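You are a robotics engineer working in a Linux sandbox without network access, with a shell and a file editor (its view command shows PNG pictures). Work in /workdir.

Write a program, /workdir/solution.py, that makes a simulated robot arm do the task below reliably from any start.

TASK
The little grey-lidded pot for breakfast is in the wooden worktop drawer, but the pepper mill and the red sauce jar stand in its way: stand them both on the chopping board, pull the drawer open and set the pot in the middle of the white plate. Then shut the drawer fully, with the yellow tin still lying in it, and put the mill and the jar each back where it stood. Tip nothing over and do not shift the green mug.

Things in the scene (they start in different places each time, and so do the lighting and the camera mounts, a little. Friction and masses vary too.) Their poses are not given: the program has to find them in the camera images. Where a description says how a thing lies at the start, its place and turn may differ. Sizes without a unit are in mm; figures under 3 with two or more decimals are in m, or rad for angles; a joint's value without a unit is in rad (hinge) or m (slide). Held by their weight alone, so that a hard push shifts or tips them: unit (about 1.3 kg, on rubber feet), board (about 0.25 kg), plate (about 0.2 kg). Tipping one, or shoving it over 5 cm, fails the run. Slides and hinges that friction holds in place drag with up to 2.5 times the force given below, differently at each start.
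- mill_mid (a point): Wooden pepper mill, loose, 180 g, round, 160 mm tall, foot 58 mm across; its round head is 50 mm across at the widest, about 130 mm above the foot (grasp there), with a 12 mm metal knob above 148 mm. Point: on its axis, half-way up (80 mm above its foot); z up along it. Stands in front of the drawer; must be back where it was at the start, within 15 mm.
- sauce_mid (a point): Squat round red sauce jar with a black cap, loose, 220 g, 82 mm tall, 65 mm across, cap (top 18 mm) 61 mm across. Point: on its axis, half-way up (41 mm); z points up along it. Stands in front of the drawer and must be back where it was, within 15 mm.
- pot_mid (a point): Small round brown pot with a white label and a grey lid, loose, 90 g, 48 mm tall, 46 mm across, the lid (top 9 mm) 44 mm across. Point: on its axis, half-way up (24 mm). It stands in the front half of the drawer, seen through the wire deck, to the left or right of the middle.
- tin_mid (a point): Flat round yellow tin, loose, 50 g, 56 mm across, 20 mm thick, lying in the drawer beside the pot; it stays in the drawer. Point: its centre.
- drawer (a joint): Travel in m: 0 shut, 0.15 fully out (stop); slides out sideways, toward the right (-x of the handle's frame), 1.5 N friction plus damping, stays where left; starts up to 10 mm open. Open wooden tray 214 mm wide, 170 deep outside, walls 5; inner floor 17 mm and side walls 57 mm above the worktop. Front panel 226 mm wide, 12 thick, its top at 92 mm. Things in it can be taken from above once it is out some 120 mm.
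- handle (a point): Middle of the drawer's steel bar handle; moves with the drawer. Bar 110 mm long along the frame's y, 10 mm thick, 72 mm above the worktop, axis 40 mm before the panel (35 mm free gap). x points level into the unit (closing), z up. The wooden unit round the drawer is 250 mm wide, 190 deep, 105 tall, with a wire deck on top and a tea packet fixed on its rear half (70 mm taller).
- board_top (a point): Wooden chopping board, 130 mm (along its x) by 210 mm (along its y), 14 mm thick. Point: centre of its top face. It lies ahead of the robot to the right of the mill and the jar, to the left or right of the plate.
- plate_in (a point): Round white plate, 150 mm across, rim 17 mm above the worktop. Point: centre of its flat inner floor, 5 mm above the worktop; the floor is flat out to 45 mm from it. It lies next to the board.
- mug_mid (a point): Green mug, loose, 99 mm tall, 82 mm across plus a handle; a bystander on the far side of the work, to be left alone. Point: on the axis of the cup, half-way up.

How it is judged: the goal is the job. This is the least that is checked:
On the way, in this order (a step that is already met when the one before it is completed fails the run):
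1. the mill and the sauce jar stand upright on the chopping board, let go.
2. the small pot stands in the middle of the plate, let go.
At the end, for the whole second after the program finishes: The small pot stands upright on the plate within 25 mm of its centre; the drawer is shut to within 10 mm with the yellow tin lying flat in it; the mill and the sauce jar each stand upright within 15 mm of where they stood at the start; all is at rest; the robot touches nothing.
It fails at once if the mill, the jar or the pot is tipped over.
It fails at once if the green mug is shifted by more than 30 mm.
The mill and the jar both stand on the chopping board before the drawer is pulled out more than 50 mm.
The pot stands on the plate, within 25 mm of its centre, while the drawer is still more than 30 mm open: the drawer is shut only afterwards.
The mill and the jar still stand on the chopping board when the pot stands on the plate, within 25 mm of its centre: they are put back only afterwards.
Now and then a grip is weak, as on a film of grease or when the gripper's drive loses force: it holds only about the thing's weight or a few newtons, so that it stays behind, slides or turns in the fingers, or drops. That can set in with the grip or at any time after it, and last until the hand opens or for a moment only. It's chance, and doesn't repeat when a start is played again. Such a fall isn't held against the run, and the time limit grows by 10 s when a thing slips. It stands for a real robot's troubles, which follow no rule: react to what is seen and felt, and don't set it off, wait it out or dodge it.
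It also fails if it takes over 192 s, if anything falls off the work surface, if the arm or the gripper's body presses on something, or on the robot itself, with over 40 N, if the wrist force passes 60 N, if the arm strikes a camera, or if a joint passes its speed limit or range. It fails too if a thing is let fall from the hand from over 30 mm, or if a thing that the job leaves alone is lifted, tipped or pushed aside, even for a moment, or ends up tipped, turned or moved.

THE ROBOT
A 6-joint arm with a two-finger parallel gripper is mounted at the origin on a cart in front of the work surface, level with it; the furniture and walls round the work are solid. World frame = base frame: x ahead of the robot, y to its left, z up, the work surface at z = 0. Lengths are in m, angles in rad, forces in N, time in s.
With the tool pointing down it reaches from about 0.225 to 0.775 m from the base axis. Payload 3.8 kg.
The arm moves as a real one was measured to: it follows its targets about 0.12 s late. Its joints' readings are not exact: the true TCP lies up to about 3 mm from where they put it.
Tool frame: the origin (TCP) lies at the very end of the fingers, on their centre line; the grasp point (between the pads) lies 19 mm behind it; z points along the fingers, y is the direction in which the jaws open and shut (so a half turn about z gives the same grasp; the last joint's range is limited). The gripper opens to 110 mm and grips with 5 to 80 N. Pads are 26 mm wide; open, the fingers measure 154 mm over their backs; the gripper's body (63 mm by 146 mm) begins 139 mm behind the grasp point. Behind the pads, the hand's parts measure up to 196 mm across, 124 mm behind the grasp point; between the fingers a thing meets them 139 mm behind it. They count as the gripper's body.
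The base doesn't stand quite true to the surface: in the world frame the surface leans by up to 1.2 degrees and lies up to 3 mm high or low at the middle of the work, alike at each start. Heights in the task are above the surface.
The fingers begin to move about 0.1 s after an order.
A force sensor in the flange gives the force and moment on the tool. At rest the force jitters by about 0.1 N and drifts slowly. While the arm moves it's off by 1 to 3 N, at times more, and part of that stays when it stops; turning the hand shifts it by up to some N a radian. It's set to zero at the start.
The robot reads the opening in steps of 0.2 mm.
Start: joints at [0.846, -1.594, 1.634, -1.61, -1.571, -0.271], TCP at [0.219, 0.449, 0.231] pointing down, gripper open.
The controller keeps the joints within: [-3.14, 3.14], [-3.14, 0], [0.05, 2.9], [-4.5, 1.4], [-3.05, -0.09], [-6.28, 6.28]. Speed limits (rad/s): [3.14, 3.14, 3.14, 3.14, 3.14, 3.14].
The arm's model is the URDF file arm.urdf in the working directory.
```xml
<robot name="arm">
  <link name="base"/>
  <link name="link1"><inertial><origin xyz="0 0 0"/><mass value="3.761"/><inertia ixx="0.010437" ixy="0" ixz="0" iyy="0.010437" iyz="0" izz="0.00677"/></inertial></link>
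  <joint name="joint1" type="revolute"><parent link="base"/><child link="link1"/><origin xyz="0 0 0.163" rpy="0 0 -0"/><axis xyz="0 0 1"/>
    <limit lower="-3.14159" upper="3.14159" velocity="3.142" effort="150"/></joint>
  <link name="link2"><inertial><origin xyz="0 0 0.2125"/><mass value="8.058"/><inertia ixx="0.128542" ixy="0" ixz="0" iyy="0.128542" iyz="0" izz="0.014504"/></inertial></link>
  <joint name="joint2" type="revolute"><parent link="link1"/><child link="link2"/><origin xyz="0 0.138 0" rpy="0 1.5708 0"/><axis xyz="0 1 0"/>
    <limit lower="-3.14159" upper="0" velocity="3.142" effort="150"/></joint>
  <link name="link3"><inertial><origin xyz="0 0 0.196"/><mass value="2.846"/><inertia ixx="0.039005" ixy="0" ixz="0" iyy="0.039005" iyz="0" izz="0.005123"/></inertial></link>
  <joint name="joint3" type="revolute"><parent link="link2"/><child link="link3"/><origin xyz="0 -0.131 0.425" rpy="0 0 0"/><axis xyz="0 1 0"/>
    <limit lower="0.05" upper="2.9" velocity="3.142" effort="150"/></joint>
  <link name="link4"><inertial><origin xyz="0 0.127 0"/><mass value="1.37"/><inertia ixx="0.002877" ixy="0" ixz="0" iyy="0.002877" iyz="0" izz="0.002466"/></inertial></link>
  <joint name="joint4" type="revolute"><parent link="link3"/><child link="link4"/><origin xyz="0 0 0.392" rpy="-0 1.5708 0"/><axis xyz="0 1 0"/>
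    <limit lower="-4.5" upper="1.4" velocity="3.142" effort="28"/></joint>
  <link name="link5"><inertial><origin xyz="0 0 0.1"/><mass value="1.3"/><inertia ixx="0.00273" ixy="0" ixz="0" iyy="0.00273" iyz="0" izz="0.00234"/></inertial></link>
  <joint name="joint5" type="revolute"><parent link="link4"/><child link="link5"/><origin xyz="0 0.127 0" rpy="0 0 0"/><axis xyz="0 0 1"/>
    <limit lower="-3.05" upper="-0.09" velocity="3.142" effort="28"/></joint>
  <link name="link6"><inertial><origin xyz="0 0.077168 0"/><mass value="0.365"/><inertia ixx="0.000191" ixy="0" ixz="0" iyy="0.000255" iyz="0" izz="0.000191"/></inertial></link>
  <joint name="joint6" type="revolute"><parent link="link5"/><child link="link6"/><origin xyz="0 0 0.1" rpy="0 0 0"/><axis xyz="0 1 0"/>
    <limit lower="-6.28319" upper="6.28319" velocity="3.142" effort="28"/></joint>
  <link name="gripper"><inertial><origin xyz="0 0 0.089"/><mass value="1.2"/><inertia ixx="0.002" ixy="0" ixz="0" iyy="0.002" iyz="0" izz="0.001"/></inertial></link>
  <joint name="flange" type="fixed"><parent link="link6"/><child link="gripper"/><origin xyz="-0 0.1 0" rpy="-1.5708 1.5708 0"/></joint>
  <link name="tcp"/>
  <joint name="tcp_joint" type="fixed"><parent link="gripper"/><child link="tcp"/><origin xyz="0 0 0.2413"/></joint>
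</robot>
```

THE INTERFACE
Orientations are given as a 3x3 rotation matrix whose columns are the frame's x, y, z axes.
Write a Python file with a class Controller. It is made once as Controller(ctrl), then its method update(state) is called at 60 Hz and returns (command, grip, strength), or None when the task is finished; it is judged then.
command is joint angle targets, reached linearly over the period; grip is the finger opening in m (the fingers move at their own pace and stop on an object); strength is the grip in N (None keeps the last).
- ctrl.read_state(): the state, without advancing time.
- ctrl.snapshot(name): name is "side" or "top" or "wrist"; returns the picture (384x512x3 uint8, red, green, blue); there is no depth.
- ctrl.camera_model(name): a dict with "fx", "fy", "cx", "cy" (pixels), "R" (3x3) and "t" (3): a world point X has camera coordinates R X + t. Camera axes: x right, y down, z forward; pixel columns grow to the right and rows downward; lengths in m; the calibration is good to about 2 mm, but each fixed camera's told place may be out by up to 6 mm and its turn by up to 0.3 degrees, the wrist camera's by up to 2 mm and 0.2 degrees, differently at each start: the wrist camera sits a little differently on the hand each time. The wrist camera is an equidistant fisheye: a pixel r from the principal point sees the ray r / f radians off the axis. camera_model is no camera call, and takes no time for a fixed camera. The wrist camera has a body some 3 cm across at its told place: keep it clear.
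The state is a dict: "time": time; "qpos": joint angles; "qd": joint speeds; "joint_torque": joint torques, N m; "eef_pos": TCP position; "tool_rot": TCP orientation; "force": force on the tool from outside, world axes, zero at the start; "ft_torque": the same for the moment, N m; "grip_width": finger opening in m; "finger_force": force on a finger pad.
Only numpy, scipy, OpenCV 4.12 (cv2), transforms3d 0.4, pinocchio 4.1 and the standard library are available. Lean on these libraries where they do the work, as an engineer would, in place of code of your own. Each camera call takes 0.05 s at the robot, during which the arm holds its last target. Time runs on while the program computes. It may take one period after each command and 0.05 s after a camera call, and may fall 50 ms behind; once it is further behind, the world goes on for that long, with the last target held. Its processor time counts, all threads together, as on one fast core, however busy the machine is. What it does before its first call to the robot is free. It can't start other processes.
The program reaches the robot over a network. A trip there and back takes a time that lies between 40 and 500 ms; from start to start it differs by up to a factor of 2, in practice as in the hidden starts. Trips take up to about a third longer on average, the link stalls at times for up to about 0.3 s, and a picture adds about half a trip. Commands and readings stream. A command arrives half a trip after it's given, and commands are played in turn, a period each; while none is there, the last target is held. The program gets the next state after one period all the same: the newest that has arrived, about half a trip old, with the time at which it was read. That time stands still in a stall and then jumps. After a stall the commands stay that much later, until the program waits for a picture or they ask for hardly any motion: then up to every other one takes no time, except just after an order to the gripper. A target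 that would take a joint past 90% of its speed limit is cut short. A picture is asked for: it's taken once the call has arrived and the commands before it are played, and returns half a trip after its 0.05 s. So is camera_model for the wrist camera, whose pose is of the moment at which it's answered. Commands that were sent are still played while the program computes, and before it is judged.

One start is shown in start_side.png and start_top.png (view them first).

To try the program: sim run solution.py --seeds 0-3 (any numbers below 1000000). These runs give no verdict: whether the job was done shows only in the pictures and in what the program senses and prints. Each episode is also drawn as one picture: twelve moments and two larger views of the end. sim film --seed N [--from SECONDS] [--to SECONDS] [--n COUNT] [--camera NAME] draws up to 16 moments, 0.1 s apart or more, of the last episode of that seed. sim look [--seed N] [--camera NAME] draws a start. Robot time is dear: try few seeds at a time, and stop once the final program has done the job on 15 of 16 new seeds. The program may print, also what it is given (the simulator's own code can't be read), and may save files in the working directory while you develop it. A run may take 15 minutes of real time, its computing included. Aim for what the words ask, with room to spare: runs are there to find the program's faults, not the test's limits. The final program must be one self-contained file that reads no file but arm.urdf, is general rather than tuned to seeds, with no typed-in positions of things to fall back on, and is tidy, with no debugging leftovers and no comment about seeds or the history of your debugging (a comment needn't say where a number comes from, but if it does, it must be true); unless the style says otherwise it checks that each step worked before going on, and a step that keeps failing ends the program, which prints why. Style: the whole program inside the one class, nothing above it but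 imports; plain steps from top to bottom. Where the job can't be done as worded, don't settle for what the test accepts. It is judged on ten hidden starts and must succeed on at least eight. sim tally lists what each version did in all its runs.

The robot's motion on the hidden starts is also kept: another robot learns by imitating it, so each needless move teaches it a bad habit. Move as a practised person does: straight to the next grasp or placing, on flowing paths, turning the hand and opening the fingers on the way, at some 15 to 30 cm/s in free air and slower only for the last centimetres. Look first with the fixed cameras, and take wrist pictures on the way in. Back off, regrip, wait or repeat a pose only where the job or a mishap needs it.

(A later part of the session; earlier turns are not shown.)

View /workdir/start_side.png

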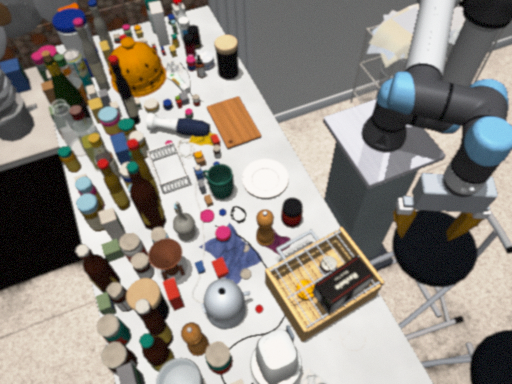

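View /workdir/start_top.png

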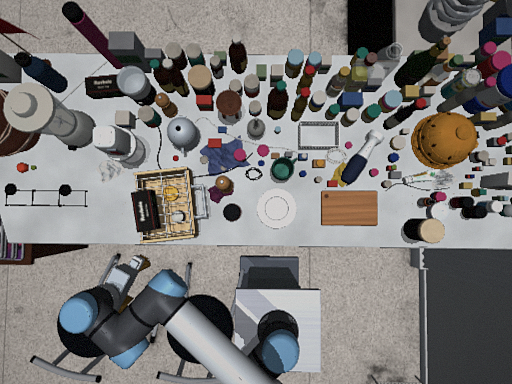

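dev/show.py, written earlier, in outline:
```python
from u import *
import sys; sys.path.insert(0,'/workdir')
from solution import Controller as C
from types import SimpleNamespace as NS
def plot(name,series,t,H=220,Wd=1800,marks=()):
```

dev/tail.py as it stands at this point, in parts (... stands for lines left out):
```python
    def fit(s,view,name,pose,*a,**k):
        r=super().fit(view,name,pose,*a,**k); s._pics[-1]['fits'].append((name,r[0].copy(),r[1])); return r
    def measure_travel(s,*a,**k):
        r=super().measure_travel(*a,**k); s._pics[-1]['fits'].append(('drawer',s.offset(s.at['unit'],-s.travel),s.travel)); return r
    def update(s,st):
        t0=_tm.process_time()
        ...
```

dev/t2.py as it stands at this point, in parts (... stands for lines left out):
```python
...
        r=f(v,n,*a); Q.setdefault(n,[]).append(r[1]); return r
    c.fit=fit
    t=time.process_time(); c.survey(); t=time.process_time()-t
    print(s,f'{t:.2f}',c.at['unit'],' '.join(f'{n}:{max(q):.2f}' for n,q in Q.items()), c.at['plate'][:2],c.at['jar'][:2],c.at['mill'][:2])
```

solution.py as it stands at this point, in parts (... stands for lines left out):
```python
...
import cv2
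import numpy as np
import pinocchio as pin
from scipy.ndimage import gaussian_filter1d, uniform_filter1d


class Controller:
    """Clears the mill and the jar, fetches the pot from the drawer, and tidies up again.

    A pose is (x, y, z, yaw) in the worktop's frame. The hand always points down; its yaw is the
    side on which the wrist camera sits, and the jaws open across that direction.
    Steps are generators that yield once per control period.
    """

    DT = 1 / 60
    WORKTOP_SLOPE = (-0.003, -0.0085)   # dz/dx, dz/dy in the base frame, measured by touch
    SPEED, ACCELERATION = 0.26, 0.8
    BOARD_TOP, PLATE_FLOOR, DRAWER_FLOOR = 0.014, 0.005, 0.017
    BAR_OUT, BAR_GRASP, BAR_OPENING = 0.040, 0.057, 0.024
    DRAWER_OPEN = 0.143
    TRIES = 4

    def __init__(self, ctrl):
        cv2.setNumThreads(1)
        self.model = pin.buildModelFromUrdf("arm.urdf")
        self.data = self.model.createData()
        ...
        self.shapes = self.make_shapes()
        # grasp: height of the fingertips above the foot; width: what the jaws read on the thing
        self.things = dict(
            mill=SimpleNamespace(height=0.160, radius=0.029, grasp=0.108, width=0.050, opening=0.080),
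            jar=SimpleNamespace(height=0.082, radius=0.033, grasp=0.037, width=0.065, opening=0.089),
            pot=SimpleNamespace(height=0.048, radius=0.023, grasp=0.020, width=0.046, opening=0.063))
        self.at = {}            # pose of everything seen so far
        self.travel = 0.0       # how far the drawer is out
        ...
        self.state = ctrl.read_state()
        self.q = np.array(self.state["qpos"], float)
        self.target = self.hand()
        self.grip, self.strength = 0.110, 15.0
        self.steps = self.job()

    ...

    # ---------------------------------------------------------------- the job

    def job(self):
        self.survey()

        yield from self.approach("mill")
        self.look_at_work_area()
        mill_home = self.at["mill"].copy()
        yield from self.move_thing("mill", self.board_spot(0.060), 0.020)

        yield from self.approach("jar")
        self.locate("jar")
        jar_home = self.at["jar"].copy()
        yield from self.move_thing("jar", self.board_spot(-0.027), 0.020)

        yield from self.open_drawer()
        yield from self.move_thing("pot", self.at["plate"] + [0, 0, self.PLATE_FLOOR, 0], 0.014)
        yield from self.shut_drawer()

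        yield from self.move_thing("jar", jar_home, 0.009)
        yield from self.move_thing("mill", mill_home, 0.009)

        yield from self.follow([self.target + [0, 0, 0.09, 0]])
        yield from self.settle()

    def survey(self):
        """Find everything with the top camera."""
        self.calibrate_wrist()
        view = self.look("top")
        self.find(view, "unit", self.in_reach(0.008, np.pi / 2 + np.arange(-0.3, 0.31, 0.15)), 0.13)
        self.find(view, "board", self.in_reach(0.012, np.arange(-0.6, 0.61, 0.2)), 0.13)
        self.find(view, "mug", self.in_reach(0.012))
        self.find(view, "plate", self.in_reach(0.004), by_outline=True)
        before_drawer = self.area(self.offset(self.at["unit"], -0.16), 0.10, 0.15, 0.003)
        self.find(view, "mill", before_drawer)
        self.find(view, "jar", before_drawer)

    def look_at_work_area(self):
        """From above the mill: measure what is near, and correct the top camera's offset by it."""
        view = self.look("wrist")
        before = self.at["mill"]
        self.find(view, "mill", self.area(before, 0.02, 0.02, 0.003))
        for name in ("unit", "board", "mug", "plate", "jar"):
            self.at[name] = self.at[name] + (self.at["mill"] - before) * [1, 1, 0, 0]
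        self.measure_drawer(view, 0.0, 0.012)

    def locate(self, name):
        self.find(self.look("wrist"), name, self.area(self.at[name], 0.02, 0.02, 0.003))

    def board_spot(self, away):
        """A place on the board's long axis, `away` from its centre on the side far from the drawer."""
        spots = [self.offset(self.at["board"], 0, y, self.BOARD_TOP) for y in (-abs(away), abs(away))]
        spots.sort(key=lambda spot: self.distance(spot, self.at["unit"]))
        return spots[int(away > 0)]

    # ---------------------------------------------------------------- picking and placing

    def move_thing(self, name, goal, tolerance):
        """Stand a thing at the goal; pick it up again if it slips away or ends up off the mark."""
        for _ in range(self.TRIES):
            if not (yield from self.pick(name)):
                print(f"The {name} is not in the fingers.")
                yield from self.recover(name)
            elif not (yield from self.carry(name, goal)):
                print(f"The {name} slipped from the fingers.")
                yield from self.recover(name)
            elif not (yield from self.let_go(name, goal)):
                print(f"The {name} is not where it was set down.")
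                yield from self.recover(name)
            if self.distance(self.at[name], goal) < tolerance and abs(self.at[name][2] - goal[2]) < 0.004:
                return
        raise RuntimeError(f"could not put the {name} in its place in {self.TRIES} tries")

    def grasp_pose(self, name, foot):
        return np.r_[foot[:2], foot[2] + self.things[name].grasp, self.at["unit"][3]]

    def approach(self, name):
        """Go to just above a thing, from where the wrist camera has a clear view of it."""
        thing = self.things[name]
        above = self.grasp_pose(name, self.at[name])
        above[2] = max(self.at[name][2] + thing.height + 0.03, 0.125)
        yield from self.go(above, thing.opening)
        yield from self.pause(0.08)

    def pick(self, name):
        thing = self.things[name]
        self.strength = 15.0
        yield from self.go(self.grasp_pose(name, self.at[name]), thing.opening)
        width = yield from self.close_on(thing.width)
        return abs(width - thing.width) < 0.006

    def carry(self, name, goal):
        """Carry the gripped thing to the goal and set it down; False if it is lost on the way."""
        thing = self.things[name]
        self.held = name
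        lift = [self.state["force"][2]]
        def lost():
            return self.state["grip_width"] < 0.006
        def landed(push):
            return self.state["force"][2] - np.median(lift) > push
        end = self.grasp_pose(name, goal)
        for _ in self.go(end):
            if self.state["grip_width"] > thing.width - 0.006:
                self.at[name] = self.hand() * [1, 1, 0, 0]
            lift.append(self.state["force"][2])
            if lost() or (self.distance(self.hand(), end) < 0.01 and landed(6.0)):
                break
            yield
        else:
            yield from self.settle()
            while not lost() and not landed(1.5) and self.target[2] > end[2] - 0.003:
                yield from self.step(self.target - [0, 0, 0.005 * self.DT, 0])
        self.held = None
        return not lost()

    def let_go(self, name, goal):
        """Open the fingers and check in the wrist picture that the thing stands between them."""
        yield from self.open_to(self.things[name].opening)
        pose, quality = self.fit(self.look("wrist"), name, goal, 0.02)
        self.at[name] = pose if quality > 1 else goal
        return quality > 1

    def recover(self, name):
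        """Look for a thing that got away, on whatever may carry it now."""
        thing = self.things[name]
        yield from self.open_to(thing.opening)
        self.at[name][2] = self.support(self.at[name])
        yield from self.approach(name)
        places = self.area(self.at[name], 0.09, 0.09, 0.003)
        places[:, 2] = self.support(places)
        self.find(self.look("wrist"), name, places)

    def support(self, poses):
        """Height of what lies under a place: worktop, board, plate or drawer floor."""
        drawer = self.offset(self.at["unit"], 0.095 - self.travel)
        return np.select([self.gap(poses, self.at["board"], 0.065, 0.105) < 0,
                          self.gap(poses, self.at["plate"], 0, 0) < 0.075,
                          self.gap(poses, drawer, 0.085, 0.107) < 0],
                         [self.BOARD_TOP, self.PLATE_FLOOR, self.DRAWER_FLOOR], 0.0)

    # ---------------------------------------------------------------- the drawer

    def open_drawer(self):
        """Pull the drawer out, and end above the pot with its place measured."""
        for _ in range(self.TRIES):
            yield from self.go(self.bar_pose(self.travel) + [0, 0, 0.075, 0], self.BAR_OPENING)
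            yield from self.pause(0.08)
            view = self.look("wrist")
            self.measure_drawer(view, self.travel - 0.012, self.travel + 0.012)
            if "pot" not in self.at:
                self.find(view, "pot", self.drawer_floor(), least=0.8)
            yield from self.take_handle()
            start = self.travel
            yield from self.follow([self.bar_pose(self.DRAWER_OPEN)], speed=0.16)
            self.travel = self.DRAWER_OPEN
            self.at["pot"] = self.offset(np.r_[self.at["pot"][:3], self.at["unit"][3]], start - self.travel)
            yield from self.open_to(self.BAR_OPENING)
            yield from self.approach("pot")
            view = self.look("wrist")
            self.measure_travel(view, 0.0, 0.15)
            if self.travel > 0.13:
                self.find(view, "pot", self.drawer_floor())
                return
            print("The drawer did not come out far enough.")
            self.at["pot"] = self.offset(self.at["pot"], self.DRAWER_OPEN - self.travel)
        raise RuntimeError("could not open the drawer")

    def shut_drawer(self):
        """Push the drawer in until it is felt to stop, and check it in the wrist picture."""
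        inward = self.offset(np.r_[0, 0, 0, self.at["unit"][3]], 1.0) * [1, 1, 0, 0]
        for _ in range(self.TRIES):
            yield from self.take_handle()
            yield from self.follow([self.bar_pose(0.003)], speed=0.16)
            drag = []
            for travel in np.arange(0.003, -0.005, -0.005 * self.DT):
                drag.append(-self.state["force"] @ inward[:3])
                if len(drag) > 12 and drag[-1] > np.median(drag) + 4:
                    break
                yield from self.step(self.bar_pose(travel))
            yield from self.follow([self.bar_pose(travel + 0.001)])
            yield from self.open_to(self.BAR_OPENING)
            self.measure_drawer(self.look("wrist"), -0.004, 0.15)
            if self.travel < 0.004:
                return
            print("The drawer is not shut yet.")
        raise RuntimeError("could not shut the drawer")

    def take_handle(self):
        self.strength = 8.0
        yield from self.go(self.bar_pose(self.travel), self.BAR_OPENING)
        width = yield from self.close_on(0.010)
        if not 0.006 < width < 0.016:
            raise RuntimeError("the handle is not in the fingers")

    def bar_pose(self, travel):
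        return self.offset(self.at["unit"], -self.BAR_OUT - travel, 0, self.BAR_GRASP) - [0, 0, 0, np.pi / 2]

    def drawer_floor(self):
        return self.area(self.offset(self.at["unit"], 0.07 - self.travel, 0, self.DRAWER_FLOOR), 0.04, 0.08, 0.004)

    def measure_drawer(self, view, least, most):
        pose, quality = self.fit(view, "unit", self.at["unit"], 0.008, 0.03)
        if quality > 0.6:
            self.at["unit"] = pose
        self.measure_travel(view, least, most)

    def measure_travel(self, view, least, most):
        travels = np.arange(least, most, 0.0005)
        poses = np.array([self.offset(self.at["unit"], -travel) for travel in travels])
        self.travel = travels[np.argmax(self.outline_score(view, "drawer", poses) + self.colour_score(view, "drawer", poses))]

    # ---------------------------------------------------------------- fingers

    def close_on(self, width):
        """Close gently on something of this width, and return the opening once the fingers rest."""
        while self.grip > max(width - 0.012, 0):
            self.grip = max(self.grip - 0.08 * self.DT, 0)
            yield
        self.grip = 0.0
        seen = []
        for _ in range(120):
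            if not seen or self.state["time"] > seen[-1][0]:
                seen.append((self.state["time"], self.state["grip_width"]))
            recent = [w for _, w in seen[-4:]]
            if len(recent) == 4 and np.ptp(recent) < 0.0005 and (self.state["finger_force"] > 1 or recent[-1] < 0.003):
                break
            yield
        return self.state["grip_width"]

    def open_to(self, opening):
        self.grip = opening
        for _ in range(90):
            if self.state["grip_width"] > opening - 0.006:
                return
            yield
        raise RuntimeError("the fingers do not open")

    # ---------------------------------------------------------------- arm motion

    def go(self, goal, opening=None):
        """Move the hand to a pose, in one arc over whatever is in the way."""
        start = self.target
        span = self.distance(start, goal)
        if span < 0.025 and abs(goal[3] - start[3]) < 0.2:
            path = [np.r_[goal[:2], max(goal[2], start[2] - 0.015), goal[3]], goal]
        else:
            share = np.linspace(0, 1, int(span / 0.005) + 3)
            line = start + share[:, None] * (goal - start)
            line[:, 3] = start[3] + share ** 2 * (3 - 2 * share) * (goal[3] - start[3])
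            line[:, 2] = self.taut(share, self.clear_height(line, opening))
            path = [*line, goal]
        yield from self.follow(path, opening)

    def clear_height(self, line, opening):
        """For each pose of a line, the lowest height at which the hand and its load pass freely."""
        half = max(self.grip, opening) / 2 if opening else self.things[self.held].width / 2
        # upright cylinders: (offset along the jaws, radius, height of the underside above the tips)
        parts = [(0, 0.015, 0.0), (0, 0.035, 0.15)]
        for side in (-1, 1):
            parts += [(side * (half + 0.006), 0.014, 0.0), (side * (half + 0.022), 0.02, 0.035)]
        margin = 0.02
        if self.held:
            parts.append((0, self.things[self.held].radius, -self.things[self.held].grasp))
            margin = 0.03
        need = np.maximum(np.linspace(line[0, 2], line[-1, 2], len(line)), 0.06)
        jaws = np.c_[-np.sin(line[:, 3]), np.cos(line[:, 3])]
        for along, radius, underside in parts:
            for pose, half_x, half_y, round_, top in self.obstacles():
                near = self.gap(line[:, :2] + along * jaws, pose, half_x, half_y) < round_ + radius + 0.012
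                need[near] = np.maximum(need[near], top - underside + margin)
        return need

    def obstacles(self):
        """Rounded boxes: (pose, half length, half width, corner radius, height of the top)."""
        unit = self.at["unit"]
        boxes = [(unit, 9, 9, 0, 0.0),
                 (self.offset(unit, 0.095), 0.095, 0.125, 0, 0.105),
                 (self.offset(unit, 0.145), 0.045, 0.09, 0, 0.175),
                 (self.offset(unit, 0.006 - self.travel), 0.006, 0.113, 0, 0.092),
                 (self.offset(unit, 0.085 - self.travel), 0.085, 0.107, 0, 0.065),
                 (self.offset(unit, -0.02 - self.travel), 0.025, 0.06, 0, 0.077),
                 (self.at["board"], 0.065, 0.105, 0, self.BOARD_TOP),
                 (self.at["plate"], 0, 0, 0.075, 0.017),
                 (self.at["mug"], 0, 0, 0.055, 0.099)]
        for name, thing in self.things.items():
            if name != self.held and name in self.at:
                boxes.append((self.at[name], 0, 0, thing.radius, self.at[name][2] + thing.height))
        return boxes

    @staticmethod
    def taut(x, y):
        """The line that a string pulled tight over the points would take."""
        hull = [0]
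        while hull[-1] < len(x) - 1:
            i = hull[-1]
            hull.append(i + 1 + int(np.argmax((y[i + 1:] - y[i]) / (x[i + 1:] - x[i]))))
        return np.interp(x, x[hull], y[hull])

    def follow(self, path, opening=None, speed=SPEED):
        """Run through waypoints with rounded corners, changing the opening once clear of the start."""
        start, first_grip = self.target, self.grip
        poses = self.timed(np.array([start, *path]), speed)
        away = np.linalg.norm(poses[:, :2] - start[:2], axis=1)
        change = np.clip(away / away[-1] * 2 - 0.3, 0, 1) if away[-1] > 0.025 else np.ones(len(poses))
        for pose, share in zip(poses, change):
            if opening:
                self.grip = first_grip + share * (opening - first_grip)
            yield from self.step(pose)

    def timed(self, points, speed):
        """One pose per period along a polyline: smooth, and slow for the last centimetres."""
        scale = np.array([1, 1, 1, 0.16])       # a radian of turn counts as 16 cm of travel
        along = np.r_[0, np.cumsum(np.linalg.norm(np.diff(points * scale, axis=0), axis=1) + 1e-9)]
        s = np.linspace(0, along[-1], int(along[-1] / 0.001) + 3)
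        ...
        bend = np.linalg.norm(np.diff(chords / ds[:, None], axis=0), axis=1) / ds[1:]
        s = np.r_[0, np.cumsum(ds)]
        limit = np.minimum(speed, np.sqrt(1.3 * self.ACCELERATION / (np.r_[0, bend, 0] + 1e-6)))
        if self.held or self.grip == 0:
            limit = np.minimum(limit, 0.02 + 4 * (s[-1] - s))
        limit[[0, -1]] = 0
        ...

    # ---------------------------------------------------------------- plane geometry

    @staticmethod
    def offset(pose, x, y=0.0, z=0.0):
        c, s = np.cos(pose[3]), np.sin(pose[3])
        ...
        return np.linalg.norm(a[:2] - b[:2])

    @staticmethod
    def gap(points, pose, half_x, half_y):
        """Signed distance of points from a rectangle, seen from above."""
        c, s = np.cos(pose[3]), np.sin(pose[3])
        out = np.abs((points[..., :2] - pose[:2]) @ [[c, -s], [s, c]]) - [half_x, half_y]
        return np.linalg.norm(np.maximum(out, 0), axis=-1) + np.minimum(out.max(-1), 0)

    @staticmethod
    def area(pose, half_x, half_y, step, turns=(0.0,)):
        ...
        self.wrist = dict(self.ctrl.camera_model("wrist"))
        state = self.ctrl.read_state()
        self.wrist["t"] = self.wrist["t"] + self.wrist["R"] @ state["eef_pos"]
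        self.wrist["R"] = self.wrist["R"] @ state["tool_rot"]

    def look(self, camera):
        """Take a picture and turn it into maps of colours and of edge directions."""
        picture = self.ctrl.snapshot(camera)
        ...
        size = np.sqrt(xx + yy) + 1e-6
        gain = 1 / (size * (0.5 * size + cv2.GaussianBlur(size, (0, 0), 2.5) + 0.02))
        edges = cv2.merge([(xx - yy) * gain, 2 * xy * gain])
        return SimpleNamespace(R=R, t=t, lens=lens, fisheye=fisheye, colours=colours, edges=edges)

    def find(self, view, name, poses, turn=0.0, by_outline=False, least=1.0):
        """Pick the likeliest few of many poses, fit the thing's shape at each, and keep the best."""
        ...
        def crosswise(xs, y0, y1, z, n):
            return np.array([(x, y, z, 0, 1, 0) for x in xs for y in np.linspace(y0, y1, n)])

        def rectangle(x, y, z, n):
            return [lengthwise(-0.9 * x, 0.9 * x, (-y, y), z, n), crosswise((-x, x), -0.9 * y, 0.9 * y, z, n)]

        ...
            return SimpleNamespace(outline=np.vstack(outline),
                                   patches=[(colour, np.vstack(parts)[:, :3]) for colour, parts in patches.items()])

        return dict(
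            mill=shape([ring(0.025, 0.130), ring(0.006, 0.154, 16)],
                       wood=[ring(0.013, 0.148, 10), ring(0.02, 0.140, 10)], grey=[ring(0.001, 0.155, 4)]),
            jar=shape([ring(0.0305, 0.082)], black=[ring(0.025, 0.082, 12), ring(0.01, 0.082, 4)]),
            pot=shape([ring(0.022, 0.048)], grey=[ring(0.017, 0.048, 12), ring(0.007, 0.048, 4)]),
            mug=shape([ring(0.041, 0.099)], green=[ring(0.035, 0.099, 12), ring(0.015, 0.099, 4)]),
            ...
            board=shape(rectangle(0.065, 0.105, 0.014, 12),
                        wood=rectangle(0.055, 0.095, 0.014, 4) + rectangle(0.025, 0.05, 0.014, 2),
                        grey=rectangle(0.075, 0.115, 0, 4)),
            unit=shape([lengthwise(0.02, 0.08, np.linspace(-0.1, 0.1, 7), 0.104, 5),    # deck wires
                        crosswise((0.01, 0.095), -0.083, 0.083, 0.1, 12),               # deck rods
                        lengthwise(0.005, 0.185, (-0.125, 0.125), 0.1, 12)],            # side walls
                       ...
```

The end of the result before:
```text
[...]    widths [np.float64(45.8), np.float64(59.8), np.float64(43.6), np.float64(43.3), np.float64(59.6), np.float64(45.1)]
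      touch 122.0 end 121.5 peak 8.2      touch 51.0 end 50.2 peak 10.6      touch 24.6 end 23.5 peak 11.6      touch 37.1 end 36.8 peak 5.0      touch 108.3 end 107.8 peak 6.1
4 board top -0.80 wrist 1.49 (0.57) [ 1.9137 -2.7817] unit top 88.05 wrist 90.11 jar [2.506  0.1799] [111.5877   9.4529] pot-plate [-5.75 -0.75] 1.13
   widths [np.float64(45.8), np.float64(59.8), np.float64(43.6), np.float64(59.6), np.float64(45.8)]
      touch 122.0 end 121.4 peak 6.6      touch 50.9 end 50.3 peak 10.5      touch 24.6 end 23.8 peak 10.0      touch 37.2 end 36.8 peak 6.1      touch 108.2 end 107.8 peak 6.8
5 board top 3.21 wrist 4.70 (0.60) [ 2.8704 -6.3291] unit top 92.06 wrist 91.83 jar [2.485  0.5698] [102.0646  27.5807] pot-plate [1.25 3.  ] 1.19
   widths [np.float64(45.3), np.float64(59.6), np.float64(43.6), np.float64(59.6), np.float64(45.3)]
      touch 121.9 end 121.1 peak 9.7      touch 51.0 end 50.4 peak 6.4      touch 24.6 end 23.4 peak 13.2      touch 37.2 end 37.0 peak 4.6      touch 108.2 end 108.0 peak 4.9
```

```bash
cd /workdir; cp solution.py dev/v1.py; cat > dev/edit1.py <<'E'
import re
s=open('/workdir/solution.py').read()
def between(a,b,new):
    global s
    i=s.index(a); j=s.index(b,i); s=s[:i]+new+s[j:]
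def rep(a,b):
    global s
    assert s.count(a)==1,(a,s.count(a)); s=s.replace(a,b)
rep('''from scipy.ndimage import gaussian_filter1d, uniform_filter1d
''','''from scipy.ndimage import gaussian_filter1d, uniform_filter1d
from scipy.spatial import ConvexHull
''')
rep('''    side on which the wrist camera sits, and the jaws open across that direction.
''','''    side on which the wrist camera sits, and the jaws open across that direction. A round thing's
    pose is that of its foot, with the yaw at which the hand would like to hold it.
''')
between('    DT = 1','    def __init__','''    DT = 1 / 60
    WORKTOP_SLOPE = (-0.003, -0.0085)   # dz/dx and dz/dy in the base frame, measured by touch
    HAND_TWIST = 0.015                  # the hand's true turn about its z axis beyond its reading
    SPEED, ACCELERATION = 0.26, 0.8
    BOARD_TOP, PLATE_FLOOR, DRAWER_FLOOR = 0.014, 0.005, 0.017
    BAR_OUT, BAR_GRASP, BAR_OPENING, BAR_WIDTH = 0.040, 0.057, 0.024, 0.008
    DRAWER_OPEN = 0.143
    TRIES = 4

''')
rep("grasp=0.108, width=0.050","grasp=0.108, width=0.046")
rep("grasp=0.037, width=0.065","grasp=0.040, width=0.061")
rep("grasp=0.020, width=0.046","grasp=0.020, width=0.044")
rep("self.grip, self.strength = 0.110, 15.0","self.grip, self.strength = 0.110, 12.0")
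between('    def job(self)','    def support(self','''    def job(self):
        self.survey()

        yield from self.approach("mill")
        self.measure_mill()
        mill_home = self.at["mill"]
        yield from self.move_thing("mill", self.board_spot(0.060), 0.015)

        yield from self.approach("jar")
        self.measure("jar", self.area(self.at["jar"], 0.02, 0.02, 0.002))
        jar_home = self.at["jar"]
        yield from self.move_thing("jar", self.board_spot(-0.027), 0.015)

        yield from self.open_drawer()

        yield from self.approach("pot")
        self.measure("pot", self.drawer_floor())
        plate_middle = np.r_[self.at["plate"][:2], self.PLATE_FLOOR, self.bar_pose(0)[3]]
        yield from self.move_thing("pot", plate_middle, 0.012)

        yield from self.shut_drawer()

        yield from self.move_thing("jar", jar_home, 0.008)
        yield from self.move_thing("mill", mill_home, 0.008)

        yield from self.follow([self.target + [0, 0, 0.08, 0]])
        yield from self.settle()

    def survey(self):
        """Find everything with the top camera."""
        self.calibrate_wrist()
        view = self.look("top")
        self.require(view, "unit", self.in_reach(0.008, np.pi / 2 + np.arange(-0.3, 0.31, 0.15)), turn=0.13)
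        self.require(view, "board", self.in_reach(0.012, np.arange(-0.6, 0.61, 0.2)), turn=0.13)
        self.require(view, "mug", self.in_reach(0.005))
        self.require(view, "plate", self.in_reach(0.004))
        self.require(view, "pot", self.drawer_floor())
        in_front = self.area(self.offset(self.at["unit"], -0.16), 0.10, 0.15, 0.003)
        in_front = in_front[(self.support(in_front) == 0) & (self.gap(in_front, self.at["mug"]) > 0.05)]
        self.require(view, "mill", in_front)
        self.require(view, "jar", in_front)

    def measure(self, name, places):
        self.require(self.look("wrist"), name, places)

    def measure_mill(self):
        """The first close look also shows how far off the top camera is, for everything it saw."""
        rough = self.at["mill"]
        self.measure("mill", self.area(rough, 0.02, 0.02, 0.002))
        for name in self.at.keys() - {"mill"}:
            self.at[name] = self.at[name] + (self.at["mill"] - rough)

    def board_spot(self, away):
        """A place on the board's long axis, `away` from its centre on the side far from the drawer."""
        side = np.sign(self.distance(self.offset(self.at["board"], 0, 0.1), self.at["unit"])
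                       - self.distance(self.at["board"], self.at["unit"]))
        return np.r_[self.offset(self.at["board"], 0, side * away, self.BOARD_TOP)[:3], self.at["unit"][3]]

    # ---------------------------------------------------------------- picking and placing

    def move_thing(self, name, goal, tolerance):
        """Stand a thing at the goal; pick it up again if it slips away or ends up off the mark."""
        for _ in range(self.TRIES):
            if not (yield from self.pick(name)):
                print(f"The {name} is not in the fingers.")
                yield from self.recover(name)
            elif not (yield from self.carry(name, goal)):
                print(f"The {name} slipped from the fingers.")
                yield from self.recover(name)
            elif not (yield from self.let_go(name, goal)):
                print(f"The {name} is not where it was set down.")
                yield from self.recover(name)
            if np.linalg.norm((self.at[name] - goal)[:3]) < tolerance:
                return
        raise RuntimeError(f"could not put the {name} in its place in {self.TRIES} tries")

    def grasp_pose(self, name, foot):
        """The hand's pose round a thing standing there, turned aside if the fingers need the room."""
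        thing = self.things[name]
        poses = foot + np.array([[0, 0, thing.grasp, turn] for turn in (0, -0.6, 0.6, -1.1, 1.1, -1.57)])
        room = np.full(len(poses), 0.003)
        for gap, height in self.gaps(poses, thing.opening, ignore=name):
            if height > poses[0, 2]:
                room = np.minimum(room, gap)
        return poses[np.argmax(room)]

    def approach(self, name):
        """Go to just above a thing, from where the wrist camera has a clear view of it."""
        thing = self.things[name]
        above = self.grasp_pose(name, self.at[name])
        above[2] = max(self.at[name][2] + thing.height + 0.03, 0.125)
        yield from self.go(above, thing.opening)
        yield from self.pause(0.06)

    def pick(self, name):
        thing = self.things[name]
        yield from self.go(self.grasp_pose(name, self.at[name]), thing.opening)
        return (yield from self.close_on(thing.width, 12.0))

    def carry(self, name, goal):
        """Carry the gripped thing to the goal and set it down; False if it is lost on the way."""
        thing = self.things[name]
        end = self.grasp_pose(name, goal)
        width = self.state["grip_width"]
        load = [self.state["force"][2]]
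        slipped = False

        def lost():
            return self.state["grip_width"] < 0.004

        def pushed_up():
            return self.state["force"][2] - np.median(load)

        def interrupted():
            nonlocal slipped
            load.append(self.state["force"][2])
            slipped |= self.state["finger_force"] < 0.8 * self.strength or abs(self.state["grip_width"] - width) > 0.0015
            if self.state["grip_width"] > width - 0.006:
                self.at[name] = self.hand()
            return lost() or (self.distance(self.target, end) < 0.025 and (slipped or pushed_up() > 6))

        self.held = name
        if (yield from self.go(end, until=interrupted)) and not lost():
            print(f"The {name} may have slid in the fingers.")
            yield from self.follow([np.r_[end[:2], self.target[2], end[3]]], until=lost)
        yield from self.settle()
        while not lost() and pushed_up() < 1.5 and self.target[2] > end[2] - 0.002:
            creep = 0.012 if self.target[2] > end[2] + 0.003 else 0.003
            yield from self.step(self.target - [0, 0, creep * self.DT, 0])
        self.held = None
        return not lost()

    def let_go(self, name, goal):
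        """Open the fingers and check in the wrist picture that the thing stands between them."""
        self.at[name] = goal
        view = yield from self.open_and_look(self.things[name].opening)
        return self.find(view, name, self.area(goal, 0.02, 0.02, 0.002))

    def recover(self, name):
        """Look for a thing that got away, on whatever may carry it now."""
        self.at[name] = np.r_[self.at[name][:2], self.support(self.at[name]), self.at[name][3]]
        if self.state["grip_width"] > 0.004:
            yield from self.open_to(self.things[name].opening)
        yield from self.approach(name)
        yield from self.pause(0.3)
        places = self.area(self.at[name], 0.1, 0.1, 0.002)
        places[:, 2] = self.support(places)
        if not self.find(self.look("wrist"), name, places):
            raise RuntimeError(f"the {name} got away and is not standing anywhere near")

''')
rep('self.gap(poses, self.at["plate"], 0, 0) < 0.075','self.gap(poses, self.at["plate"]) < 0.075')
between('    def open_drawer','    def taut(','''    def open_drawer(self):
        """Pull the drawer out; the fingers, still shut on the bar at the end, tell that it came along."""
        yield from self.go(self.bar_pose(0.005) + [0, 0, 0.075, 0], self.BAR_OPENING)
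        yield from self.pause(0.06)
        if not self.measure_drawer(self.look("wrist"), 0.012, 0.07):
            raise RuntimeError("cannot see the drawer")
        for _ in range(self.TRIES):
            yield from self.take_handle()
            yield from self.follow([self.bar_pose(self.DRAWER_OPEN)], speed=0.16)
            travel = self.DRAWER_OPEN - max(self.state["grip_width"] - self.BAR_WIDTH, 0) / 2
            self.at["pot"] = self.offset(self.at["pot"], self.travel - travel)
            self.travel = travel
            yield from self.open_to(max(self.BAR_OPENING, self.state["grip_width"] + 0.008))
            if self.travel > self.DRAWER_OPEN - 0.005:
                return
            print("The drawer stayed behind.")
        raise RuntimeError("could not open the drawer")

    def shut_drawer(self):
        """Push the drawer in until it is felt to stop, and check it in the wrist picture."""
        inward = np.array([np.cos(self.at["unit"][3]), np.sin(self.at["unit"][3]), 0])
        for _ in range(self.TRIES):
            yield from self.take_handle()
            yield from self.follow([self.bar_pose(0.002)], speed=0.16)
            drag = []
            for travel in np.arange(0.002, -0.006, -0.005 * self.DT):
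                drag.append(-self.state["force"] @ inward)
                if len(drag) > 12 and np.mean(drag[-3:]) > np.median(drag) + 2:
                    break
                yield from self.step(self.bar_pose(travel))
            self.travel = max(self.state["grip_width"] - self.BAR_WIDTH, 0) / 2
            view = yield from self.open_and_look(max(self.BAR_OPENING, self.state["grip_width"] + 0.008))
            if self.measure_drawer(view, 0.008, 0.02) and self.travel < 0.005:
                return
            print("The drawer is not shut yet.")
        raise RuntimeError("could not shut the drawer")

    def take_handle(self):
        yield from self.go(self.bar_pose(self.travel), self.BAR_OPENING)
        if not (yield from self.close_on(self.BAR_WIDTH, 6.0)):
            raise RuntimeError("the handle is not in the fingers")

    def bar_pose(self, travel):
        return self.offset(self.at["unit"], -self.BAR_OUT - travel, 0, self.BAR_GRASP) - [0, 0, 0, np.pi / 2]

    def drawer_floor(self):
        return self.area(self.offset(self.at["unit"], 0.07 - self.travel, 0, self.DRAWER_FLOOR), 0.04, 0.08, 0.002)

    def measure_drawer(self, view, reach, turn):
        """From above the handle: the unit's pose, and how far the drawer stands out of it."""
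        self.at["unit"], match = self.fit(view, "deck", self.at["unit"], reach, turn)
        travels = self.travel + np.arange(-0.005, 0.015, 0.0005)
        scores = self.score(view, "drawer", np.array([self.offset(self.at["unit"], -travel) for travel in travels]))
        self.travel = travels[np.argmax(scores)]
        return min(match, scores.max()) > 0.2

    # ---------------------------------------------------------------- fingers

    def close_on(self, width, strength):
        """Close gently, and tell whether the fingers come to rest on something of this width."""
        self.strength = strength
        while self.grip > max(width - 0.008, 0):
            self.grip = max(self.grip - 0.09 * self.DT, 0)
            yield
        self.grip = 0.0
        readings = {}
        for _ in range(90):
            readings[self.state["time"]] = self.state["grip_width"]
            recent = list(readings.values())[-4:]
            if len(recent) == 4 and np.ptp(recent) < 0.0005 and (self.state["finger_force"] > 1 or recent[-1] < 0.003):
                break
            yield
        return abs(self.state["grip_width"] - width) < 0.006

    def open_to(self, opening):
        self.grip = opening
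        for _ in range(120):
            if self.state["grip_width"] > opening - 0.006:
                return
            yield
        raise RuntimeError("the fingers do not open")

    def open_and_look(self, opening):
        """Take a wrist picture while the fingers finish opening."""
        self.grip = opening
        yield from self.pause(0.2)
        view = self.look("wrist")
        yield from self.open_to(opening)
        return view

    # ---------------------------------------------------------------- arm motion

    def go(self, goal, opening=None, until=None):
        """Move the hand to a pose in one sweep, over or round whatever is in the way."""
        if self.distance(self.target, goal) < 0.025 and abs(goal[3] - self.target[3]) < 0.2 and not self.held:
            path = [np.r_[goal[:2], max(goal[2], self.target[2] - 0.015), goal[3]], goal]
        else:
            path = [*self.route(goal, opening), goal]
        return (yield from self.follow(path, opening, until=until))

    def route(self, goal, opening):
        """Of a fan of curves between here and the goal, the best: short, and low if there is a load."""
        start, span = self.target, self.distance(self.target, goal) + 1e-6
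        s = np.linspace(0, 1, int(span / 0.008) + 3)
        line = start + s[:, None] * (goal - start)
        turned = np.minimum(s * max(span / 0.22, 1), 1)
        line[:, 3] = start[3] + turned ** 2 * (3 - 2 * turned) * (goal[3] - start[3])
        aside = np.array([start[1] - goal[1], goal[0] - start[0], 0, 0]) / span
        bends = np.array([0, -0.1, 0.1, -0.2, 0.2, -0.3, 0.3]) * min(span, 0.45)
        bulges = np.array([3 * s * (1 - s) * (a * (1 - s) + b * s) for a in bends for b in bends])
        curves = line + bulges[..., None] * aside

        heights = self.clear_height(curves, opening)
        curves[..., 2] = [self.taut(s, height) for height in heights]
        cost = np.linalg.norm(np.diff(curves[..., :3], axis=1), axis=2).sum(1) + curves[:, 0, 2] + curves[:, -1, 2]
        cost += (2.0 if self.held else 0.3) * curves[..., 2].mean(1) + 0.1 * np.abs(bulges).max(1)
        straying = np.maximum(self.outside_work_area(curves) + 0.025, 0)
        return curves[np.argmin(cost + 20 * (straying - straying[0]).max(1))]

    def outside_work_area(self, poses):
        """Signed distance from the stretch of worktop that the drawer, the board and the plate span."""
        corners = [self.offset(self.at["unit"], x, y) for x in (-0.15, 0.19) for y in (-0.12, 0.12)]
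        corners += [self.offset(self.at["board"], x, y) for x in (-0.065, 0.065) for y in (-0.105, 0.105)]
        corners += [self.offset(self.at["plate"] + [0, 0, 0, turn], 0.075) for turn in np.arange(8) * np.pi / 4]
        sides = ConvexHull(np.array(corners)[:, :2]).equations
        return (poses[..., :2] @ sides[:, :2].T + sides[:, 2]).max(-1)

    def clear_height(self, poses, opening):
        """The lowest height at which the hand passes each pose freely, however low its load hangs."""
        thing = self.things.get(self.held)
        heights = np.maximum(poses[..., 2], thing.height + 0.01 if thing else 0.06)
        for gap, height in self.gaps(poses, thing.width if thing else max(self.grip, opening), self.held, thing):
            near = gap < 0.012
            heights[near] = np.maximum(heights[near], height + (0.01 if thing else 0.02))
        return heights

    def gaps(self, poses, opening, ignore, load=None):
        """For each part of the hand and each obstacle: their gap seen from above, for each pose, and
        the height of the fingertips at which the part would graze the obstacle's top."""
        # Upright cylinders: (offset along the jaws, radius, height of the underside above the tips)
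        parts = [(0, load.radius, -load.height)] if load else [(0, 0.015, 0.0)]
        for side in (-1, 1):
            parts += [(side * (opening / 2 + thickness - 0.013), 0.013, height)
                      for height, thickness in ((0.0, 0.012), (0.02, 0.022), (0.045, 0.033), (0.075, 0.043))]
        along, radius, underside = np.array(parts).T
        jaws = np.stack([-np.sin(poses[..., 3]), np.cos(poses[..., 3])], -1)
        centres = poses[..., :2] + np.multiply.outer(along, jaws)
        for pose, half_x, half_y, rounding, top in self.obstacles(ignore):
            for gap, part_radius, part_underside in zip(self.gap(centres, pose, half_x, half_y), radius, underside):
                yield gap - rounding - part_radius, top - part_underside

    def obstacles(self, ignore):
        """Rounded boxes: (pose, half length, half width, corner radius, height of the top)."""
        unit = self.at["unit"]
        drawer = self.offset(unit, -self.travel)
        boxes = [(self.offset(unit, 0.095), 0.095, 0.125, 0, 0.105),
                 (self.offset(unit, 0.145), 0.045, 0.09, 0, 0.175),             # tea packet
                 (self.offset(drawer, 0.006), 0.006, 0.113, 0, 0.092),          # front panel
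                 (self.offset(drawer, 0.09, -0.1045), 0.09, 0.0025, 0, 0.057),  # side walls
                 (self.offset(drawer, 0.09, 0.1045), 0.09, 0.0025, 0, 0.057),
                 (self.offset(drawer, -0.02), 0.025, 0.06, 0, 0.077),           # handle
                 (self.at["board"], 0.065, 0.105, 0, self.BOARD_TOP),
                 (self.at["plate"], 0, 0, 0.075, 0.017),
                 (self.at["mug"], 0, 0, 0.045, 0.099)]
        return boxes + [(self.at[name], 0, 0, thing.radius, self.at[name][2] + thing.height)
                        for name, thing in self.things.items() if name != ignore]

    @staticmethod
''')
between('    def follow(','    def timed(','''    def follow(self, path, opening=None, speed=SPEED, until=None):
        """Run through waypoints, changing the opening on the way; True if `until` called a halt."""
        start, first_grip = self.target, self.grip
        poses = self.timed(np.array([start, *path]), speed)
        away = np.linalg.norm(poses[:, :2] - start[:2], axis=1)
        change = np.clip(away / away[-1] * 2 - 0.3, 0, 1) if away[-1] > 0.025 else np.ones(len(poses))
        for i, pose in enumerate(poses):
            if until and until():
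                for ahead in np.cumsum(np.linspace(0.9, 0.1, 9)):
                    yield from self.step(np.array([np.interp(i - 1 + ahead, range(len(poses)), x) for x in poses.T]))
                return True
            if opening:
                self.grip = first_grip + change[i] * (opening - first_grip)
            yield from self.step(pose)
        return False

''')
rep("0.16])       # a radian of turn counts as 16 cm of travel","0.14])       # a radian of turn counts as 14 cm of travel")
rep("if self.held or self.grip == 0:","if self.grip == 0:")
rep("def gap(points, pose, half_x, half_y):","def gap(points, pose, half_x=0.0, half_y=0.0):")
rep('''        out = np.abs((points[..., :2] - pose[:2]) @ [[c, -s], [s, c]]) - [half_x, half_y]
        return np.linalg.norm(np.maximum(out, 0), axis=-1) + np.minimum(out.max(-1), 0)
''','''        dx, dy = points[..., 0] - pose[0], points[..., 1] - pose[1]
        x, y = np.abs(c * dx + s * dy) - half_x, np.abs(c * dy - s * dx) - half_y
        return np.sqrt(np.maximum(x, 0) ** 2 + np.maximum(y, 0) ** 2) + np.minimum(np.maximum(x, y), 0)
''')
rep('''@ state["tool_rot"]

''','''@ state["tool_rot"] @ pin.rpy.rpyToMatrix(0, 0, -self.HAND_TWIST)

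''')
rep('''        return SimpleNamespace(R=R, t=t, lens=lens, fisheye=fisheye, colours=colours, edges=edges)
''','''        return SimpleNamespace(R=R, t=t, lens=lens, fisheye=fisheye, colours=colours, edges=edges,
                               soft_edges=cv2.GaussianBlur(edges, (0, 0), 1.3) if fisheye else edges)
''')
between('    def find(','    @staticmethod\n    def project','''    def require(self, view, name, poses, turn=0.0):
        if not self.find(view, name, poses, turn):
            raise RuntimeError(f"cannot see the {name}")

    def find(self, view, name, poses, turn=0.0):
        """Fit a thing's shape at the likeliest few of many poses, and note the best if it matches well."""
        def in_chunks(score, *more):
            return np.concatenate([score(view, name, chunk, *more) for chunk in np.array_split(poses, 1 + len(poses) // 4000)])
        scores = in_chunks(self.colour_score)
        if not turn:
            keep = scores >= 0.7 * scores.max()
            poses = poses[keep]
            scores = scores[keep] + in_chunks(self.outline_score, view.soft_edges)
        fits = []
        for _ in range(3):
            guess = poses[np.argmax(scores)]
            fits.append(self.fit(view, name, guess, 0.014 if turn else 0.004, turn))
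            scores[self.gap(poses, guess) < 0.012] = -1
        pose, match = max(fits, key=lambda fit: fit[1])
        if match > (1.3 if view.fisheye else 1.0):
            self.at[name] = pose
            return True
        return False

    def fit(self, view, name, pose, reach, turn=0.0):
        """The best pose near a guess, on ever finer grids, and its score."""
        step = 0.002 if view.fisheye else 0.004
        turns = int(np.ceil(turn / (8 * step)))
        for level in range(4):
            poses = self.area(pose, reach, reach, step, np.arange(-turns, turns + 1) * 8 * step)
            scores = self.score(view, name, poses, soft=level == 0)
            pose, reach, step, turns = poses[np.argmax(scores)], 2 * step, step / 2, min(turns, 2)
        return pose, scores.max()

    def score(self, view, name, poses, soft=False):
        """How well a shape matches in each pose: up to 1 for its colours and about 1 for its outline."""
        return (self.colour_score(view, name, poses)
                + self.outline_score(view, name, poses, view.soft_edges if soft else view.edges))

    def colour_score(self, view, name, poses):
        patches = self.shapes[name].patches
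        return sum(cv2.remap(view.colours[colour], *self.project(view, points, poses), cv2.INTER_LINEAR).mean(1) / len(patches)
                   for colour, points in patches)

    def outline_score(self, view, name, poses, edges):
        points, directions = np.hsplit(self.shapes[name].outline, 2)
        u, v = self.project(view, points, poses)
        du, dv = np.subtract(self.project(view, points + 0.002 * directions, poses), (u, v))
        seen = cv2.remap(edges, u, v, cv2.INTER_LINEAR)
        agreement = seen[..., 0] * (dv * dv - du * du) - seen[..., 1] * 2 * du * dv
        return (agreement / (du * du + dv * dv + 1e-9)).mean(1)

''')
rep('''        def rectangle(''','''        def both_edges(middles, half):
            return np.r_[np.subtract(middles, half), np.add(middles, half)]

        def rectangle(''')
rep("jar=shape([ring(0.0305, 0.082)], black","jar=shape([ring(0.0305, 0.082), ring(0.0305, 0.064, 16)],\n                      black")
i=s.index('            unit=shape(')
s=s[:i]+'''            unit=shape([lengthwise(0.02, 0.08, wires, 0.1025, 5), crosswise(rods, -0.083, 0.083, 0.1, 12),
                        lengthwise(0.005, 0.185, (-0.125, 0.125), 0.1, 12)],
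                       wood=[lengthwise(0.005, 0.185, walls, 0.1, 8), crosswise([0], -0.1, 0.1, 0.092, 6)],
                       grey=[lengthwise(0.02, 0.17, (-0.14, 0.14), 0.1, 4), crosswise([-0.025], -0.1, 0.1, 0.092, 4)],
                       black=[crosswise((0.128, 0.163), -0.06, 0.04, 0.175, 4)]),       # tea packet
            deck=shape([lengthwise(0.02, 0.085, both_edges(wires, 0.0014), 0.1025, 4),
                        crosswise(both_edges(rods, 0.0017), -0.1, 0.1, 0.1, 12),
                        lengthwise(0.005, 0.185, both_edges(walls, 0.0045), 0.1025, 14)]),
            drawer=shape([crosswise(both_edges(-0.04, 0.005), -0.045, 0.045, 0.072, 12),            # bar
                          lengthwise(-0.03, -0.01, both_edges((-0.0555, 0.0555), 0.0045), 0.072, 3),  # its posts
                          crosswise((0, 0.011), -0.105, 0.105, 0.092, 12)],                         # front panel
                         wood=[crosswise([0.005], -0.02, 0.1, 0.092, 8)]))
'''
rep('''        return dict(
            mill=shape''','''        wires, rods, walls = np.linspace(-0.1, 0.1, 7), (0.0095, 0.0955), (-0.121, 0.121)
        return dict(
            mill=shape''')
open('/workdir/solution.py','w').write(s)
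E
python3 dev/edit1.py
sed -i 's/def measure_travel(s/def measure_drawer(s/; s/super().measure_travel/super().measure_drawer/' dev/tail.py
sed -i "s/c.at\['mill'\]\[:2\])/c.at['mill'][:2],c.at['pot'][:2])/" dev/t2.py
cat > dev/t3.py <<'E'
from show import *
import os; os.chdir('/workdir')
from t2 import Fake
# replay the recorded wrist views through the present vision code
for s in sys.argv[1:]:
    r=get(s); c=C(Fake(load(0)))
    for p in r.pics:
        if not p['fish']: continue
        v=C.make_view(p['img'],p['R'],p['t'],p['lens'],True); c.at={k:x.copy() for k,x in p['at'].items()}; c.travel=0
        o=f"{s} {p['time']:.1f}"
        for n,q,e in {f[0]:f for f in sorted(p['fits'],key=lambda f:f[2])}.values():
            if n in('mill','jar','pot'):
                f=c.fit; Q=[]
                c.fit=lambda *a:(Q.append(f(*a)),Q[-1])[1]
                ok=c.find(v,n,c.area(q,.03,.03,.002)); c.fit=f; Q.sort(key=lambda x:-x[1])
                o+=f" | {n} {ok} {(c.at[n]-q)[:2]*1e3} {Q[0][1]:.2f} {Q[1][1]:.2f}"
            if n in('unit','deck') and abs(p['hand'][3])<.5:
                ok=c.measure_drawer(v,.012,.07); o+=f" | deck {ok} {c.at['unit'][:2]*1e3} {np.degrees(c.at['unit'][3]):.2f} travel {c.travel*1e3:.1f} m {c.score(v,'deck',c.at['unit'][None])[0]:.2f} {c.score(v,'drawer',c.offset(c.at['unit'],-c.travel)[None])[0]:.2f}"
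        print(o)
E
cd dev; export OPENBLAS_NUM_THREADS=1; python3 t2.py; python3 t3.py 0 1 2 3 4 5
```

```text
0 0.48 [0.4546 0.338  0.     1.5388] unit:1.33 board:1.88 mug:1.78 plate:1.56 pot:1.51 mill:1.62 jar:1.52 [0.45   0.0295] [0.4996 0.212 ] [0.3943 0.2204] [0.4136 0.4024]
1 0.38 [0.4614 0.3748 0.     1.6868] unit:1.29 board:1.94 mug:1.73 plate:1.62 pot:1.37 mill:1.50 jar:1.82 [ 0.466 -0.021] [0.4229 0.2344] [0.53   0.2404] [0.507  0.4375]
2 0.36 [0.4465 0.3325 0.     1.5428] unit:1.36 board:1.82 mug:1.73 plate:1.60 pot:1.31 mill:1.48 jar:1.83 [ 0.389 -0.347] [0.3959 0.2029] [0.5025 0.2064] [0.4993 0.4131]
3 0.34 [0.4615 0.3446 0.     1.6268] unit:1.26 board:1.94 mug:1.80 plate:1.57 pot:1.42 mill:1.64 jar:1.69 [ 0.4105 -0.2575] [0.5245 0.2029] [0.4136 0.2067] [0.4086 0.4032]
4 0.37 [0.451  0.317  0.     1.5388] unit:1.32 board:1.93 mug:1.76 plate:1.49 pot:1.49 mill:1.66 jar:1.71 [ 0.3815 -0.2735] [0.4977 0.182 ] [0.3926 0.1808] [0.4993 0.373 ]
5 0.39 [0.4545 0.3909 0.     1.5908] unit:1.26 board:1.94 mug:1.72 plate:1.50 pot:1.48 mill:1.57 jar:1.76 [ 0.4255 -0.043 ] [0.5064 0.272 ] [0.4053 0.2534] [0.4974 0.4503]
6 0.36 [0.4585 0.2879 0.     1.5988] unit:1.28 board:1.95 mug:1.52 plate:1.43 pot:1.41 mill:1.52 jar:1.77 [ 0.4295 -0.3615] [0.4102 0.155 ] [0.5205 0.1466] [0.4133 0.3482]
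7 0.45 [0.4645 0.342  0.     1.5788] unit:1.33 board:1.95 mug:1.77 plate:1.59 pot:1.44 mill:1.51 jar:1.92 [ 0.392 -0.359] [0.4175 0.2176] [0.5201 0.2079] [0.4185 0.4021]
8 0.38 [0.4626 0.3362 0.     1.6768] unit:1.22 board:1.93 mug:1.85 plate:1.54 pot:1.39 mill:1.62 jar:1.64 [ 0.4175 -0.105 ] [0.5296 0.2076] [0.4246 0.1969] [0.4101 0.395 ]
9 0.45 [0.4721 0.279  0.     1.6588] unit:1.32 board:1.82 mug:1.79 plate:1.59 pot:1.27 mill:1.54 jar:1.93 [0.5065 0.023 ] [0.4251 0.1523] [0.5408 0.1485] [0.4195 0.3411]
10 0.49 [0.4663 0.2906 0.     1.5648] unit:1.38 board:1.98 mug:1.61 plate:1.66 pot:1.43 mill:1.60 jar:1.62 [ 0.4215 -0.263 ] [0.5126 0.1694] [0.4075 0.1515] [0.5046 0.3454]
11 0.48 [0.4502 0.2598 0.     1.5448] unit:1.34 board:1.79 mug:1.66 plate:1.62 pot:1.40 mill:1.59 jar:1.89 [ 0.3995 -0.257 ] [0.4999 0.129 ] [0.3995 0.1371] [0.4047 0.318 ]
12 0.43 [0.4495 0.3585 0.     1.5628] unit:1.34 board:1.93 mug:1.74 plate:1.58 pot:1.39 mill:1.55 jar:1.93 [0.438  0.0615] [0.3939 0.2164] [0.508  0.2325] [0.403  0.4189]
13 0.51 [0.4715 0.28   0.     1.5868] unit:1.37 board:1.92 mug:1.65 plate:1.68 pot:1.30 mill:1.65 jar:1.79 [0.462 0.029] [0.526  0.1578] [0.416  0.1546] [0.4314 0.3499]
14 0.41 [0.472  0.3325 0.     1.6808] unit:1.26 board:1.94 mug:1.67 plate:1.58 pot:1.35 mill:1.48 jar:1.84 [ 0.4475 -0.3085] [0.4283 0.1958] [0.5341 0.2126] [0.5103 0.4051]
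15 0.42 [0.4585 0.344  0.     1.5428] unit:1.36 board:1.92 mug:1.54 plate:1.48 pot:1.46 mill:1.57 jar:1.38 [0.4395 0.0255] [0.5072 0.2261] [0.3997 0.2086] [0.4229 0.4126]
16 0.36 [0.4692 0.3077 0.     1.6008] unit:1.32 board:1.90 mug:1.72 plate:1.53 pot:1.45 mill:1.54 jar:1.91 [ 0.422  -0.0835] [0.4146 0.16  ] [0.5319 0.1846] [0.4143 0.3711]
17 0.43 [0.4487 0.3364 0.     1.5908] unit:1.33 board:1.95 mug:1.41 plate:1.65 pot:1.39 mill:1.53 jar:1.86 [ 0.399 -0.345] [0.4015 0.1979] [0.5097 0.1916] [0.4901 0.4212]
18 0.50 [0.4553 0.3461 0.     1.5448] unit:1.33 board:1.93 mug:1.82 plate:1.58 pot:1.36 mill:1.50 jar:1.77 [ 0.4565 -0.0055] [0.3989 0.2165] [0.5082 0.2081] [0.4095 0.4133]
19 0.42 [0.4563 0.3311 0.     1.5528] unit:1.40 board:1.91 mug:1.71 plate:1.59 pot:1.41 mill:1.45 jar:1.69 [0.428 0.03 ] [0.3985 0.2042] [0.5057 0.2127] [0.4076 0.4025]
0 2.2 | mill True [0. 0.] 1.67 0.76
0 7.6 | mill True [0. 0.] 1.60 0.93
0 10.8 | jar True [-0.2584 -0.2414] 1.62 1.62
0 15.9 | jar True [0. 0.] 1.49 1.49
0 19.3 | deck True [448.8808 338.706 ] 89.31 travel 8.5 m 0.45 1.40 | pot True [0. 0.] 1.46 1.34
0 24.3 | pot True [0. 0.] 1.72 1.69
0 29.6 | pot True [0. 0.] 1.72 1.29
0 35.6 | deck True [448.6137 337.6986] 89.08 travel -0.0 m 0.42 1.27
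0 43.5 | jar True [0. 0.] 1.52 1.52
0 51.6 | mill True [0. 0.] 1.66 0.90
1 2.6 | mill True [0. 0.] 1.69 0.72
1 8.2 | mill True [0. 0.] 1.65 0.92
1 11.3 | jar True [ 0.0299 -0.2482] 1.65 1.65
1 16.5 | jar True [0.2408 0.2588] 1.47 1.47
1 19.9 | deck True [466.6895 373.2043] 98.25 travel 3.0 m 0.42 1.49 | pot True [-1.0271  0.0875] 1.59 1.57
1 24.8 | pot True [0. 0.] 1.72 1.72
1 29.9 | pot True [0. 0.] 1.69 1.24
1 36.1 | deck True [465.841  373.5891] 98.14 travel -0.0 m 0.42 1.29
1 44.4 | jar True [-0.0299  0.2482] 1.52 1.50
1 52.4 | mill True [0. 0.] 1.63 0.88
2 2.7 | mill True [0. 0.] 1.72 0.90
2 7.0 | mill True [0. 0.] 1.67 0.92
2 9.1 | jar True [-0.0085 -0.2499] 1.68 1.68
2 13.0 | jar True [-0.016   0.2495] 1.52 1.52
2 15.4 | deck True [442.2783 326.6065] 90.23 travel 1.5 m 0.40 1.46 | pot True [0. 0.] 1.47 1.31
2 20.6 | pot True [0. 0.] 1.73 1.73
2 26.9 | pot True [0. 0.] 1.76 1.35
2 34.9 | deck True [441.7025 330.7759] 90.11 travel -0.0 m 0.40 1.29
2 40.8 | jar True [ 0.2499 -0.0085] 1.56 1.56
2 46.4 | mill True [0. 0.] 1.67 1.01
3 2.7 | mill True [0. 0.] 1.71 0.87
3 7.1 | mill True [0. 0.] 1.64 0.98
3 9.3 | jar True [-0.2361 -0.2631] 1.63 1.62
3 13.6 | jar True [-0.004  0.25 ] 1.47 1.42
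Traceback (most recent call last):
  File "/workdir/dev/t3.py", line 16, in <module>
    o+=f" | {n} {ok} {(c.at[n]-q)[:2]*1e3} {Q[0][1]:.2f} {Q[1][1]:.2f}"
                       ~~~~^^^
KeyError: 'pot'
```

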